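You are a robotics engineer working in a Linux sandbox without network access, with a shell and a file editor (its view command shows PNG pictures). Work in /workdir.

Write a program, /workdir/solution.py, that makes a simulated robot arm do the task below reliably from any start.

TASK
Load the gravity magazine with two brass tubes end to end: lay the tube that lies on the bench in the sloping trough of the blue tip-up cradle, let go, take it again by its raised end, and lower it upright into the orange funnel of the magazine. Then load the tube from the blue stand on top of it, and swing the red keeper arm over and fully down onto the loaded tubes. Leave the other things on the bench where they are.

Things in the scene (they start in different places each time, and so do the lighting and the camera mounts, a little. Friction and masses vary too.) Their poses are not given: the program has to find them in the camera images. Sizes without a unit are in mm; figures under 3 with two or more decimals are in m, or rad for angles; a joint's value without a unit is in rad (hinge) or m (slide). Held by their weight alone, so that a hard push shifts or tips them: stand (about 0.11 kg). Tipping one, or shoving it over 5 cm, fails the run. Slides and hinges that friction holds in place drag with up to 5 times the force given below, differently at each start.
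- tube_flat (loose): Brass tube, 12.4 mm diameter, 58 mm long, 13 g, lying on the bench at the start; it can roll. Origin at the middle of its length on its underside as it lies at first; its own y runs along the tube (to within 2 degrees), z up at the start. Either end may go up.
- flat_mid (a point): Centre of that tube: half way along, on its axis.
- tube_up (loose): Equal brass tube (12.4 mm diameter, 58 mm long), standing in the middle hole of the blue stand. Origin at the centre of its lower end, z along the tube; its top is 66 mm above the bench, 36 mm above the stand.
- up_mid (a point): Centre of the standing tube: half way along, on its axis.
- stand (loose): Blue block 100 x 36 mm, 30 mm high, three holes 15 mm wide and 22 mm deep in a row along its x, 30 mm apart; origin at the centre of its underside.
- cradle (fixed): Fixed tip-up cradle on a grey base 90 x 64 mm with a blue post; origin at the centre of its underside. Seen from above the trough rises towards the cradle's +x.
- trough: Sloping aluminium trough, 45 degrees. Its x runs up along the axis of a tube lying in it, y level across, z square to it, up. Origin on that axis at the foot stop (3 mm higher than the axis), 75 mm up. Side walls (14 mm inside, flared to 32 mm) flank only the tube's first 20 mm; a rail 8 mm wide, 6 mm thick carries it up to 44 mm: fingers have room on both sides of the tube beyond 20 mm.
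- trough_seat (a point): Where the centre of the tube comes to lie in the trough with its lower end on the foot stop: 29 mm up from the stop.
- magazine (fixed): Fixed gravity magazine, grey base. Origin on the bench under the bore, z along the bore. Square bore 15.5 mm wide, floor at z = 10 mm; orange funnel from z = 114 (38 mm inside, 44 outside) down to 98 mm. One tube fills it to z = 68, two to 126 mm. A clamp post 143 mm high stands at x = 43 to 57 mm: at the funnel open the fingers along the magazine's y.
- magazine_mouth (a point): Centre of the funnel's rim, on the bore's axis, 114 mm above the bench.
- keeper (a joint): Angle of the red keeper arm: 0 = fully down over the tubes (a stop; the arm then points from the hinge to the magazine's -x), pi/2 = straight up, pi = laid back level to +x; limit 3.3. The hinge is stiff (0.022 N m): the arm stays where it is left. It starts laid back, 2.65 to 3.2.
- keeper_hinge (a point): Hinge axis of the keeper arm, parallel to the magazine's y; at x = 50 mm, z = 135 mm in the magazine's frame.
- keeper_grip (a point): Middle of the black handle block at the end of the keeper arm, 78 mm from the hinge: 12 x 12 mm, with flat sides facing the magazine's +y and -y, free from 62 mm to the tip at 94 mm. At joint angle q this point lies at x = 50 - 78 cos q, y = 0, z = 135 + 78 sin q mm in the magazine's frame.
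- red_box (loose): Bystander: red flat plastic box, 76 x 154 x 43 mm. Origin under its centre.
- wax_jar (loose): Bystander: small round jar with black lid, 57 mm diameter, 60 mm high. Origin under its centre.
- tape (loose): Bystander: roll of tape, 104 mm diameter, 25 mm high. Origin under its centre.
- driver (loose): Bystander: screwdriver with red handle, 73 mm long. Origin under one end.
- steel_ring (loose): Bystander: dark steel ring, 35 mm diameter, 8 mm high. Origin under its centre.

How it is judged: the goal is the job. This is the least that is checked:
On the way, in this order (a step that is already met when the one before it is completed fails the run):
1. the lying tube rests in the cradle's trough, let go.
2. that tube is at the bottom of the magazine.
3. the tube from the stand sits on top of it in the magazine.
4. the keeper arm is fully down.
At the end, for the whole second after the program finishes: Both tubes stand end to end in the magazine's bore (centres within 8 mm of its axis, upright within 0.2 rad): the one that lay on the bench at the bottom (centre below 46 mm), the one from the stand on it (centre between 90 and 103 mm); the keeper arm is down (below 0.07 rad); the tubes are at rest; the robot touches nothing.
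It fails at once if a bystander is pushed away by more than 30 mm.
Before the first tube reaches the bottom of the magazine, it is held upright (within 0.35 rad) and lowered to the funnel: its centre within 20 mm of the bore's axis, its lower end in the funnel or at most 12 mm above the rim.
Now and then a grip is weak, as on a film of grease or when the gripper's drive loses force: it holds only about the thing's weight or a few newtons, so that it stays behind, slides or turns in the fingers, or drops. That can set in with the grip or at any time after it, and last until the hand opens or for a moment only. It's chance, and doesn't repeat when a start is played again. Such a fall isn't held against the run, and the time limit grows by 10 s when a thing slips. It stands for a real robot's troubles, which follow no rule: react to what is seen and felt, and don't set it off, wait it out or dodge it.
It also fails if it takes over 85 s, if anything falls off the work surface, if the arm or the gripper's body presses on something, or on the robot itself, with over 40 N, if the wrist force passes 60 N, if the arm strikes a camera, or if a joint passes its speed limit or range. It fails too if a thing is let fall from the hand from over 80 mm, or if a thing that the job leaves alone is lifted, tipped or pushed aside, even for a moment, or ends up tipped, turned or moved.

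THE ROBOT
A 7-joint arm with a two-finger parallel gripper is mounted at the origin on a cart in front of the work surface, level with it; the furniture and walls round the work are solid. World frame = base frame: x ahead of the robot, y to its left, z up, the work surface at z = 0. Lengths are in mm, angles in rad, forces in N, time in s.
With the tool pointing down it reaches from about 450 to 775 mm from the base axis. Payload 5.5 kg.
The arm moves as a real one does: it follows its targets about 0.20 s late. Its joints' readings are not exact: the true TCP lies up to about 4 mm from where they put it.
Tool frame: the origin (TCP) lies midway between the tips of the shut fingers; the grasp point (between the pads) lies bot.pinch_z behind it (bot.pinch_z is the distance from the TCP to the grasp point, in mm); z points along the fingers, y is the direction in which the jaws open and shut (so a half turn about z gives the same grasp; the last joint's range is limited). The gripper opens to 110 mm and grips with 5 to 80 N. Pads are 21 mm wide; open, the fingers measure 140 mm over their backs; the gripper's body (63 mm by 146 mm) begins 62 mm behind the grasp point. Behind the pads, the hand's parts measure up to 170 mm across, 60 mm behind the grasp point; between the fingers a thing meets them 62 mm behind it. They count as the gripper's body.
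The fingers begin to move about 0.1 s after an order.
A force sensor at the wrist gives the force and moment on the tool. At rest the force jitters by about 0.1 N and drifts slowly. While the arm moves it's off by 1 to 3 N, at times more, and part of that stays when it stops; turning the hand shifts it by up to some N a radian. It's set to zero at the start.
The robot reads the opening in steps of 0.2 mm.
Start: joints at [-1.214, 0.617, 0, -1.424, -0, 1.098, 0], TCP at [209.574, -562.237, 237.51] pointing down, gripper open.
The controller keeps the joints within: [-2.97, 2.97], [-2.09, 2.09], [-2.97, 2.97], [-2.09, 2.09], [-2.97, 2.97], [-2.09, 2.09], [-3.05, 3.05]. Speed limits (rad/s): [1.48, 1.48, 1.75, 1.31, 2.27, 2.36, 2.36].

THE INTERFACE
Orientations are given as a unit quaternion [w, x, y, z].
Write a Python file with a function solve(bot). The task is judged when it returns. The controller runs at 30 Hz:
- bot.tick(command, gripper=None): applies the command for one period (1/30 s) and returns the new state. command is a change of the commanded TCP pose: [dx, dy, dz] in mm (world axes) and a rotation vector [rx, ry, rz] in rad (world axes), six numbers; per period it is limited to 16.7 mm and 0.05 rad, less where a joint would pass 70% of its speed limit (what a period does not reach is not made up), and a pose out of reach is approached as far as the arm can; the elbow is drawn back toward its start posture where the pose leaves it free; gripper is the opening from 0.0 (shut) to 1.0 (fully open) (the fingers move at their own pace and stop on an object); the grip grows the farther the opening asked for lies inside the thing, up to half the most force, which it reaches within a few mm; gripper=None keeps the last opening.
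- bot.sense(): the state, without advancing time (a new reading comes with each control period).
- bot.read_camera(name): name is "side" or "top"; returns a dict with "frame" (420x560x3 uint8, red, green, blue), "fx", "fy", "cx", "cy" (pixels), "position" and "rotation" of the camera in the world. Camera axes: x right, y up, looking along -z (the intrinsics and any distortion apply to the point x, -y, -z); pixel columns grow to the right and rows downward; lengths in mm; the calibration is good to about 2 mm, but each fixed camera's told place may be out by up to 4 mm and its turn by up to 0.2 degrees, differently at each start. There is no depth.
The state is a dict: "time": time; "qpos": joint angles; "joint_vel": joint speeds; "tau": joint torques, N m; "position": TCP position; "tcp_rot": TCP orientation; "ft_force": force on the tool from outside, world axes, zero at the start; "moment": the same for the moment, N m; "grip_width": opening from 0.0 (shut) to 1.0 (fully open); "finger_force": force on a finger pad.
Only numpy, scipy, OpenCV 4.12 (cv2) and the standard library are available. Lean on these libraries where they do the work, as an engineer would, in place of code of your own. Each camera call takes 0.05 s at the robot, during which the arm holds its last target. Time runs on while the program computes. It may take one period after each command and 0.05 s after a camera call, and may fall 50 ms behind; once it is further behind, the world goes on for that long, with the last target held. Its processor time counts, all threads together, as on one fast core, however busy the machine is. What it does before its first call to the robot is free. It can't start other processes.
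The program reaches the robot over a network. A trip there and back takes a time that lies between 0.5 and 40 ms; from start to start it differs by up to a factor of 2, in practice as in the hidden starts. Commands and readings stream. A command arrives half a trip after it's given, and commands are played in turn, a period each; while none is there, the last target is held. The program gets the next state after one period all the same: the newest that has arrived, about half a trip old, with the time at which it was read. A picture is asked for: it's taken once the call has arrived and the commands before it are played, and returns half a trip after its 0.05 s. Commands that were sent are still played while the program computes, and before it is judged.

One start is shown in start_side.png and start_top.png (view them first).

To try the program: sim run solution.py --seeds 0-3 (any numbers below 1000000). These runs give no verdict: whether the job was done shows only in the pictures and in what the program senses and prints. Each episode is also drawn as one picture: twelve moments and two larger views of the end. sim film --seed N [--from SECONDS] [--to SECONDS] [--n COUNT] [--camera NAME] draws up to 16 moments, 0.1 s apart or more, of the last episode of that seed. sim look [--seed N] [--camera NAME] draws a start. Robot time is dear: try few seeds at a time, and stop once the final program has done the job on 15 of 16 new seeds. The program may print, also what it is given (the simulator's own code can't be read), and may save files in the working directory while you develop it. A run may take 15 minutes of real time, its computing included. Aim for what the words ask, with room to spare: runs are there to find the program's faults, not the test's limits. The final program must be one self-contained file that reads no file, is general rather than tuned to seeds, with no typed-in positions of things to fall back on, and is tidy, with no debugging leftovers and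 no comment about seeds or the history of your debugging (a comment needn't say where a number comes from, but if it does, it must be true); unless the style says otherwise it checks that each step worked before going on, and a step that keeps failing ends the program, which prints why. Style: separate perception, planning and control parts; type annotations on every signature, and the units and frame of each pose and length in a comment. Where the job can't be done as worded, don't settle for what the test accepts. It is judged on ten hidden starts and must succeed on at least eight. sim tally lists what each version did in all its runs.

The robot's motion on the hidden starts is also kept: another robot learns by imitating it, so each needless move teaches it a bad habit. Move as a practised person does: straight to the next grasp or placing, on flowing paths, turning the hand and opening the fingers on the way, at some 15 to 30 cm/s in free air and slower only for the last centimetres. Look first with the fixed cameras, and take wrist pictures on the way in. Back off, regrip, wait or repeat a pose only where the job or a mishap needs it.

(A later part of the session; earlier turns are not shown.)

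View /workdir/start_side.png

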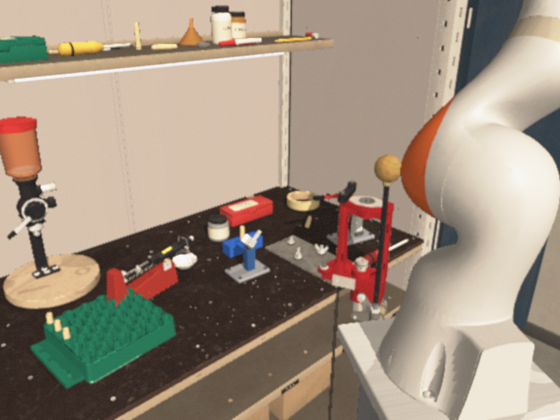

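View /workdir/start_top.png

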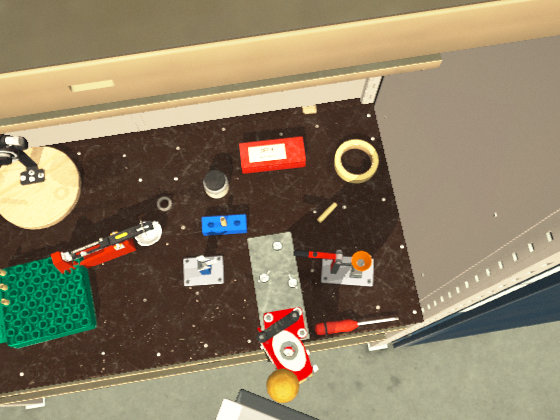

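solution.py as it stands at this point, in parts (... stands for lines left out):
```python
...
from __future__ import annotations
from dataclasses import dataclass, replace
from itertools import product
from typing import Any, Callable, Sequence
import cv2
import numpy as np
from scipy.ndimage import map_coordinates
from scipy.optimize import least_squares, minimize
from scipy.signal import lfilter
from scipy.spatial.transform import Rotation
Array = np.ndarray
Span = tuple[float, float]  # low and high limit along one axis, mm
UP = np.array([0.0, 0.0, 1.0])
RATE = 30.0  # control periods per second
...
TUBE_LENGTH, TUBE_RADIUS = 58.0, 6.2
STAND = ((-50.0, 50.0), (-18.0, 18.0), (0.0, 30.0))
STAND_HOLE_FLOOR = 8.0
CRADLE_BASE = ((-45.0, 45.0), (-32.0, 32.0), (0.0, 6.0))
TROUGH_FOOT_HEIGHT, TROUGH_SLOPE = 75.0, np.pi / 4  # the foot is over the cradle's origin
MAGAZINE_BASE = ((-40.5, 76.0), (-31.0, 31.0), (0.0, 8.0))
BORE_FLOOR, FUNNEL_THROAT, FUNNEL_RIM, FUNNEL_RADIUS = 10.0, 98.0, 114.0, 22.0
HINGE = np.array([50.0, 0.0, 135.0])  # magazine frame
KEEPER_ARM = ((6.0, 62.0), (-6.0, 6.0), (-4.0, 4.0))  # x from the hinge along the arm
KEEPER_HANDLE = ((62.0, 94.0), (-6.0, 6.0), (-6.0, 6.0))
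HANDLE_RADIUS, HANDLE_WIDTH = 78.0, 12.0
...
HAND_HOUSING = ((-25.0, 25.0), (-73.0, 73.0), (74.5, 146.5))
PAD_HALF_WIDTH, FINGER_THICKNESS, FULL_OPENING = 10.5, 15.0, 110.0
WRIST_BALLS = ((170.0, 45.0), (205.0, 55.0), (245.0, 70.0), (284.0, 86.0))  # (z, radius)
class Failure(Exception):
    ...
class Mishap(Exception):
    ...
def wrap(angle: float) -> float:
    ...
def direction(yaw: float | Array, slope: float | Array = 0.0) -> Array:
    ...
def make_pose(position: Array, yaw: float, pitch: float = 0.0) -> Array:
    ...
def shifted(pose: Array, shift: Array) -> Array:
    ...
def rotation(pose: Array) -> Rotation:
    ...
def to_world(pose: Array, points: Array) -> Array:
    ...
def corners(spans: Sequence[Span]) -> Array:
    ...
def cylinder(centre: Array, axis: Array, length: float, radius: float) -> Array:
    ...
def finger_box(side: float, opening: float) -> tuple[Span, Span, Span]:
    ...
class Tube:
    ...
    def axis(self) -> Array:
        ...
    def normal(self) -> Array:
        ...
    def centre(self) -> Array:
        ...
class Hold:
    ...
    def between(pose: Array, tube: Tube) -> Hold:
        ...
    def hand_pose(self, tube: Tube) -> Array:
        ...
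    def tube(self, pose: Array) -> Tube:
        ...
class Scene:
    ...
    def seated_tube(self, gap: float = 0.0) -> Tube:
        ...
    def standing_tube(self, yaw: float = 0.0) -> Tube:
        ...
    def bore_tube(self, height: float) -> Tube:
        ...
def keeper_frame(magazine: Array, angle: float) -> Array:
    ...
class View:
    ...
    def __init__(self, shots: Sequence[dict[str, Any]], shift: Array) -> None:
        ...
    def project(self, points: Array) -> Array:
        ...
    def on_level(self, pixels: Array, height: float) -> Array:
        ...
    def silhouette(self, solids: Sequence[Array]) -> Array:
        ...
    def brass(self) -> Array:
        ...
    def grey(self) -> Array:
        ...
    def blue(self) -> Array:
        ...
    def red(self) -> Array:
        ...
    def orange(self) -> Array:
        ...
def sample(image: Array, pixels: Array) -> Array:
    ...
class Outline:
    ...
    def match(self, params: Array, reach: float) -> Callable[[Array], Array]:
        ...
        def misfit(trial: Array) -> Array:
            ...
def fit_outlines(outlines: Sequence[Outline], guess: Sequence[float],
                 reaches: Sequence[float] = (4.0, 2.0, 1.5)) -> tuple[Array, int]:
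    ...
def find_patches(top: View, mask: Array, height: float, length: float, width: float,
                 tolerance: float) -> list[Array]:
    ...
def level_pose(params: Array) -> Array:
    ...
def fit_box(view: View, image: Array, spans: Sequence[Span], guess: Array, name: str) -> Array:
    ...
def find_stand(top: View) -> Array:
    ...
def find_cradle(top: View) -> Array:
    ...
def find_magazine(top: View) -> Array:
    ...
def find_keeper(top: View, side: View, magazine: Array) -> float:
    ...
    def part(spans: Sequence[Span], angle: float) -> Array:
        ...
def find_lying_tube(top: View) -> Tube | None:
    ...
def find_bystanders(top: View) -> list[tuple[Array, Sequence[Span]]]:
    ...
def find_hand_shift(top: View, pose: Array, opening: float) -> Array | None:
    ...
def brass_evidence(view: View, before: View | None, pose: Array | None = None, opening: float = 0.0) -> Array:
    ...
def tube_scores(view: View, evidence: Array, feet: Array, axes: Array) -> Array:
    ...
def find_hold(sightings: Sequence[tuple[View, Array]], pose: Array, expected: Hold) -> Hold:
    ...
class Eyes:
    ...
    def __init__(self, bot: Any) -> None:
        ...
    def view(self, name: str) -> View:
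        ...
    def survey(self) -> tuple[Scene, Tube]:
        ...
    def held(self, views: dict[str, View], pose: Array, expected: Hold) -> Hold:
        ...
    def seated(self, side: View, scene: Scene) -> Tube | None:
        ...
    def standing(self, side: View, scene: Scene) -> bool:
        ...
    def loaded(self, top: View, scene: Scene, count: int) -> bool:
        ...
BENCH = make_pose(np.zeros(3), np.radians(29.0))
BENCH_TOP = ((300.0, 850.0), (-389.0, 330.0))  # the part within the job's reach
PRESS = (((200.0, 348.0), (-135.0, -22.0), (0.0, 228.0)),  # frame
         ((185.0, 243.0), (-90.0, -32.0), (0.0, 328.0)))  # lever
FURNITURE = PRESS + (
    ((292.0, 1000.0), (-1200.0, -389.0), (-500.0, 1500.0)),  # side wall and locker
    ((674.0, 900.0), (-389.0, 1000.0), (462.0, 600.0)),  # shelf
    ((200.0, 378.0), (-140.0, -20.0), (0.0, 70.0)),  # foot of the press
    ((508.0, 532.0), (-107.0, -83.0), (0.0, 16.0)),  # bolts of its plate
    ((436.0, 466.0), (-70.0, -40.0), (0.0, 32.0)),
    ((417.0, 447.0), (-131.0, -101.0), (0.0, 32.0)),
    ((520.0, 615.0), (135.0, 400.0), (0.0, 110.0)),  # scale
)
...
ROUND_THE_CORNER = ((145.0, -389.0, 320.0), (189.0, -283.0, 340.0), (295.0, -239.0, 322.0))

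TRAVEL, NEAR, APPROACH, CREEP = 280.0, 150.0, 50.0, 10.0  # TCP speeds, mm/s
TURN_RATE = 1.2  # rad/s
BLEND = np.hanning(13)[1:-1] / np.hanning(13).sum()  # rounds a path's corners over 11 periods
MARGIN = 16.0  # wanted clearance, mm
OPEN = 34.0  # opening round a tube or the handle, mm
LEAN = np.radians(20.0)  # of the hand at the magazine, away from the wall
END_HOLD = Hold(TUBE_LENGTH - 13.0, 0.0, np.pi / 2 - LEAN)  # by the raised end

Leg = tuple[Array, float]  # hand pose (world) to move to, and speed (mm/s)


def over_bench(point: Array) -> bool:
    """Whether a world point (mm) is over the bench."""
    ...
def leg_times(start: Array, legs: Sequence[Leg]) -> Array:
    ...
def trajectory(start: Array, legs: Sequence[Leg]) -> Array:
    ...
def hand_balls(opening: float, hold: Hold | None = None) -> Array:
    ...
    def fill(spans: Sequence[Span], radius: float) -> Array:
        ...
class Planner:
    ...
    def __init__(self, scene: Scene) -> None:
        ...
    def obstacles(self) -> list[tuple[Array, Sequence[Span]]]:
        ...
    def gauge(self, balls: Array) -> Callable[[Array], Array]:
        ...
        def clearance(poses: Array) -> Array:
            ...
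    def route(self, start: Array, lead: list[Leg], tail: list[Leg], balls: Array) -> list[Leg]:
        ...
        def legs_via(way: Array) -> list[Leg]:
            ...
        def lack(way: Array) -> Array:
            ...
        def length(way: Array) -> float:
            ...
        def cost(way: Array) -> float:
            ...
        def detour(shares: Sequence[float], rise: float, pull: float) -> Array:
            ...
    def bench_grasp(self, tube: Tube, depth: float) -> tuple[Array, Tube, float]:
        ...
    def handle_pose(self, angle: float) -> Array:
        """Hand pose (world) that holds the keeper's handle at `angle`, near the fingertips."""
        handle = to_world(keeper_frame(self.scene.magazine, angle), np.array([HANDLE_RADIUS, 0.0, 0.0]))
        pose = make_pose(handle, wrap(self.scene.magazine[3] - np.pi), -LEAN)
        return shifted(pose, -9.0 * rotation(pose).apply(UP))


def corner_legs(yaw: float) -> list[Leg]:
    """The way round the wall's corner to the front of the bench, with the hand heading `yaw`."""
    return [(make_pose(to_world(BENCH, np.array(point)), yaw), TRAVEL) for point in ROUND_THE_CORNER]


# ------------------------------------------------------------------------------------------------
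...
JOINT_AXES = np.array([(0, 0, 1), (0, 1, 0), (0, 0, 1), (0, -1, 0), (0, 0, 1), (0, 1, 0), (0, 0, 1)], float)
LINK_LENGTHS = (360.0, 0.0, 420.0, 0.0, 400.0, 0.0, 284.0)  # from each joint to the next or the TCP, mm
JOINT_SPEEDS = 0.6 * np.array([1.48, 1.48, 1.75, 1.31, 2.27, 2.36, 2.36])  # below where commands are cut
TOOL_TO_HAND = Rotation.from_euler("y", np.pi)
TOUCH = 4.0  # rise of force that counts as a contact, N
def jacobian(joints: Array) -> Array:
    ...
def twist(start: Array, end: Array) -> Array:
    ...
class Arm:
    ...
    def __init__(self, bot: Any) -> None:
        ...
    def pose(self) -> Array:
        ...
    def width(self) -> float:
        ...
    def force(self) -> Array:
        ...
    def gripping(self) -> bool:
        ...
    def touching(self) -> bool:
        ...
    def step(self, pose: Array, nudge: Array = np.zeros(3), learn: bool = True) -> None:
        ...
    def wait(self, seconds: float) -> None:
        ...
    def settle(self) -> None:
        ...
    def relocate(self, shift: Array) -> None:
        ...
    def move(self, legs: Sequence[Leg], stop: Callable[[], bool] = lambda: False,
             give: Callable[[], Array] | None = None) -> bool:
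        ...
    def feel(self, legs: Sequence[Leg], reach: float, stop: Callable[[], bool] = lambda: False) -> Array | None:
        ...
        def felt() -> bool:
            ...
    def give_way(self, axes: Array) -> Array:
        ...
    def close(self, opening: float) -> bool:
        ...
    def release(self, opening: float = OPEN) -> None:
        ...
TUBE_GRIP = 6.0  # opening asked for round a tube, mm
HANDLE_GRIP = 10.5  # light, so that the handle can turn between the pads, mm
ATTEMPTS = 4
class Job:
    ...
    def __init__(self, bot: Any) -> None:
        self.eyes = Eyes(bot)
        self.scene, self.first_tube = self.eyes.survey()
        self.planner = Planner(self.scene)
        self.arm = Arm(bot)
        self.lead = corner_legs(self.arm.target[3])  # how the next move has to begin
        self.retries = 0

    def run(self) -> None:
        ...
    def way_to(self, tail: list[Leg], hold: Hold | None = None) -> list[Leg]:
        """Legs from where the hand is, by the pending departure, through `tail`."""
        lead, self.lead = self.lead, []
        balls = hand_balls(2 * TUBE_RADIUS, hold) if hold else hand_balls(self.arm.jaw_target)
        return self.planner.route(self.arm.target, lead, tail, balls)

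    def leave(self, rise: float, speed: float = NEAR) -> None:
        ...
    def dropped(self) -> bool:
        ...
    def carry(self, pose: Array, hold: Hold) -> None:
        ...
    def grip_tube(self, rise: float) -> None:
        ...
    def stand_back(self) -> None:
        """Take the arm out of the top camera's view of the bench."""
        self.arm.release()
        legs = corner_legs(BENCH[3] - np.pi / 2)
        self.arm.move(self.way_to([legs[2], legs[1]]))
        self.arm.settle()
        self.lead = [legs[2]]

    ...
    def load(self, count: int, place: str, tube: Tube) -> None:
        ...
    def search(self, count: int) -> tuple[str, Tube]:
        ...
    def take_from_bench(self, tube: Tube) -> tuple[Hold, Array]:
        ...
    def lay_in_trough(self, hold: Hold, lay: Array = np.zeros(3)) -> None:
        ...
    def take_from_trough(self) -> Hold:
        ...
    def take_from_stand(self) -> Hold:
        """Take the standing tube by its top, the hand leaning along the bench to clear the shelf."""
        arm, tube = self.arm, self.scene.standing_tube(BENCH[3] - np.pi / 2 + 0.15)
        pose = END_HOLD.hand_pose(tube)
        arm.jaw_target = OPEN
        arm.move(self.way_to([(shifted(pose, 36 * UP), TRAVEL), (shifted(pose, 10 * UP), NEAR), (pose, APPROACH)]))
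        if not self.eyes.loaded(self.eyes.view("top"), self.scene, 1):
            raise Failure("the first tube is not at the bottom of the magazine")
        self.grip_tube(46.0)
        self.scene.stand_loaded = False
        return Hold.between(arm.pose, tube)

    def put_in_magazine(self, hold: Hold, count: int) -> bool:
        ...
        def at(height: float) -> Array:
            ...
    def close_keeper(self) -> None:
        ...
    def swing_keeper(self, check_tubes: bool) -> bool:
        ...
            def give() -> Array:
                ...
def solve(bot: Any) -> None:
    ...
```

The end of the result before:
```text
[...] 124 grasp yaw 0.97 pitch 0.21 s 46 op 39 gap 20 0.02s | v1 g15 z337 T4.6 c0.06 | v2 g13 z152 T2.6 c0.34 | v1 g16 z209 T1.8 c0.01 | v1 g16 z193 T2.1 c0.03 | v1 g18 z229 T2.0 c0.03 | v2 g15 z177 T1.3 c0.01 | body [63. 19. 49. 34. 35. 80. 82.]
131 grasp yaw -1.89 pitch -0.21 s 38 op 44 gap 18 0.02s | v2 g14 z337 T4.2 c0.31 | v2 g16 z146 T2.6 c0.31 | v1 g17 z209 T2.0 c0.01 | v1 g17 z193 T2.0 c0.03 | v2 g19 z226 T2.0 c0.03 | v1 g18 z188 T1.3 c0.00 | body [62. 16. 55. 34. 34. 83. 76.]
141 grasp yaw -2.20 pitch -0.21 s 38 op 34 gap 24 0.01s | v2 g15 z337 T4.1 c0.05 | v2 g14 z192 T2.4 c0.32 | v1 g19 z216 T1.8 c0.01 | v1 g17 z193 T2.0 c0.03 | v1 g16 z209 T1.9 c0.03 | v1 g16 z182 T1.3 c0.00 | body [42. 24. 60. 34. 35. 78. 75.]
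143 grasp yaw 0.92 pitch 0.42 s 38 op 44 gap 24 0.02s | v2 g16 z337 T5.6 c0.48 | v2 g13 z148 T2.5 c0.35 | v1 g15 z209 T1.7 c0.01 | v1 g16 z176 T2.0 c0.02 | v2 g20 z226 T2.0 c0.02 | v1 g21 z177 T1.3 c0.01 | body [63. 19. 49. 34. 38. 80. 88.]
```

```bash
cd /workdir; python3 - <<'E'
s=open('solution.py').read()
a=s.index("def corner_legs");b=s.index("# ----",a)
s=s[:a]+'''def corner_legs(start: Array, yaw: float) -> list[Leg]:
    """What is left of the way round the wall's corner from pose `start` (world), turning towards `yaw`."""
    done = rotation(BENCH).inv().apply(start[:3])[1] + 10.0  # mm along the bench
    ahead = [to_world(BENCH, np.array(point)) for point in ROUND_THE_CORNER if point[1] > done]
    yaws = np.linspace(start[3], yaw, len(ahead) + 3)[2:]
    return [(make_pose(point, turn), TRAVEL) for point, turn in zip(ahead, yaws)]


'''+s[b:]
s=s.replace("        self.lead = corner_legs(self.arm.target[3])  # how","        self.lead: list[Leg] = []  # how")
s=s.replace("""        lead, self.lead = self.lead, []
""","""        lead, self.lead = self.lead, []
        if not lead and not over_bench(self.arm.target[:3]):
            lead = corner_legs(self.arm.target, tail[0][0][3])
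""")
s=s.replace("""        legs = corner_legs(BENCH[3] - np.pi / 2)
        self.arm.move(self.way_to([legs[2], legs[1]]))
        self.arm.settle()
        self.lead = [legs[2]]
""","""        points = to_world(BENCH, np.array(ROUND_THE_CORNER[:0:-1]))
        self.arm.move(self.way_to([(make_pose(point, ALONG_BENCH), TRAVEL) for point in points]))
        self.arm.settle()
""")
s=s.replace("BENCH[3] - np.pi / 2 + 0.15","ALONG_BENCH")
s=s.replace("END_HOLD = Hold(","ALONG_BENCH = BENCH[3] - 1.4  # heading at which that lean keeps the wrist out from under the shelf\nEND_HOLD = Hold(")
open('solution.py','w').write(s)
E
cat > rec_tail.py <<'E'

import pickle as _p, time as _t, builtins as _b
_solve=solve
class _Rec:
    def __init__(s,b): s.b=b;s.log=[];s.pics=[];s.job=None;s.pinch_z=b.pinch_z;s.t=0
    def sense(s): return s.b.sense()
    def tick(s,c,g=None):
        import sys
        f=sys._getframe(1);tags=[]
        while f and len(tags)<6:
            if 'self' in f.f_locals and isinstance(f.f_locals['self'],Job): s.job=f.f_locals['self']
            tags.append(f.f_code.co_name);f=f.f_back
        g=_tamper(s,tags,g)
        st=s.b.tick(c,g);a=s.job.arm;s.t=st['time']
        s.log.append(('<'.join(t for t in tags[1:] if t not in('load','run','solve','_solve')),a.target.copy(),a.offset.copy(),g,st));return st
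    def read_camera(s,n):
        c=s.b.read_camera(n);s.pics.append((n,c,s.job and s.job.arm.pose,s.t));return c
def _tamper(s,tags,g): return g
def solve(bot):
    global print
    r=_Rec(bot);print=lambda *a:_b.print(f'[{r.t:.1f}]',*[str(x).replace('np.float64','') for x in a])
    np.set_printoptions(precision=2,suppress=True)
    try:_solve(r)
    finally:
        n=f'/workdir/data/run_{r.pics[0][1]["position"][0]:.2f}.pkl';_b.print(n)
        _p.dump((r.log,r.pics,r.job and {k:v for k,v in vars(r.job.scene).items()},r.job and r.job.eyes.shifts),open(n,'wb'))
E
cat > go.sh <<'E'
cat solution.py rec_tail.py $2 > dev_run.py; sim run dev_run.py --seeds $1
E
sh go.sh 0-1
```

```text
seed 0: ran (55.74 s, 0.07 s of it while the program computed)
  peaks (forces smoothed over 0.04 s; joint_speed as a share of its limit): {'wrist_N': 45.93, 'joint_speed': 0.69}
  printed:
    [8.0] DBG hand shift [1.29 0.19] 150
    [8.0] DBG hold Hold(along=(37.59649884148651), above=(-3.7), angle=(0.0)) Hold(along=(35.59649884148651), above=(-4.0), angle=(0.06981317007977318)) 0.69 0.69
    [9.8] DBG lay [-3.45  3.37  6.93] 0.5716772977579775
    [12.2] DBG seated [0.91 0.88 0.83 0.77 0.7  0.64 0.57 0.5 ]
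    [12.2] DBG hand shift [-0.12 -1.22] 76
    [15.1] DBG hold Hold(along=(45.28310077351656), above=(-0.9420270182983373), angle=(1.1944588084712755)) Hold(along=(45.28310077351656), above=(0.0), angle=(1.1944588084712755)) 0.38 0.38
    [17.9] DBG insert None 76.56763917722735
    [23.4] DBG hold Hold(along=(45.01628199123934), above=(0.02810620240140425), angle=(1.2223588665501959)) Hold(along=(47.01628199123934), above=(0.0), angle=(1.2223588665501959)) 0.41 0.42
    [26.2] DBG insert None 76.57682746357717
    [31.0] DBG keeper [-2.97 10.69 -6.89] 7.823116545468878
    [31.2] the keeper was not felt to reach its stop
    [38.6] DBG keeper None -6.057577807076996
    [38.8] the keeper was not felt to reach its stop
    [45.5] the keeper was not felt to reach its stop
    [52.1] the keeper was not felt to reach its stop
    [54.3] stopped: the keeper is not down after 4 attempts
    /workdir/data/run_218.58.pkl
seed 1: ran (49.11 s, 0.08 s of it while the program computed)
  peaks (forces smoothed over 0.04 s; joint_speed as a share of its limit): {'wrist_N': 22.02, 'joint_speed': 0.69}
  printed:
    [8.0] DBG hand shift [-4.61  3.65] 142
    [8.0] DBG hold Hold(along=(30.48970601956586), above=(-3.7), angle=(0.0)) Hold(along=(32.48970601956586), above=(2.0), angle=(0.13962634015954636)) 0.66 0.61
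    [9.3] DBG lay [-4.07  6.03 10.89] 4.680601288724093
    [9.5] DBG lay [-0.76  1.43  1.21] 5.616498989737107
    [10.2] DBG lay [-4.25  6.65  6.32] 4.616313897419269
    [11.0] DBG lay [-5.09  8.47  6.69] 4.492726158329691
    [11.8] DBG lay [-4.78  6.83  5.75] 4.5045945072390285
    [14.1] DBG seated [0.9  0.85 0.79 0.72 0.65 0.58 0.52 0.46]
    [14.1] DBG hand shift [-0.31 -0.88] 69
    [17.0] DBG hold Hold(along=(44.919397545859574), above=(-0.5774809991604681), angle=(1.1897299562993355)) Hold(along=(44.919397545859574), above=(-4.0), angle=(1.1897299562993355)) 0.51 0.52
    [19.8] DBG insert None 77.0311204470782
    [25.0] DBG hold Hold(along=(45.023313467333324), above=(0.04800735954308239), angle=(1.2222207569846135)) Hold(along=(49.023313467333324), above=(-2.0), angle=(1.2222207569846135)) 0.52 0.52
    [27.8] DBG insert None 76.53648875148093
    [33.1] DBG keeper [ 2.72 -4.59  1.3 ] 2.6515968378494392
    [33.3] the keeper was not felt to reach its stop
    [39.6] DBG keeper [ 2.31 -4.15  0.49] 2.345563794291735
    [39.8] the keeper was not felt to reach its stop
    [46.6] DBG keeper [-4.33  1.73 16.25] -2.8678051203618935
    [47.8] both tubes are loaded and the keeper is down
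    /workdir/data/run_220.83.pkl
seed 0 drawn, picture: /workdir/pics/film_31_0.png
seed 1 drawn, picture: /workdir/pics/film_31_1.png
2 run
```

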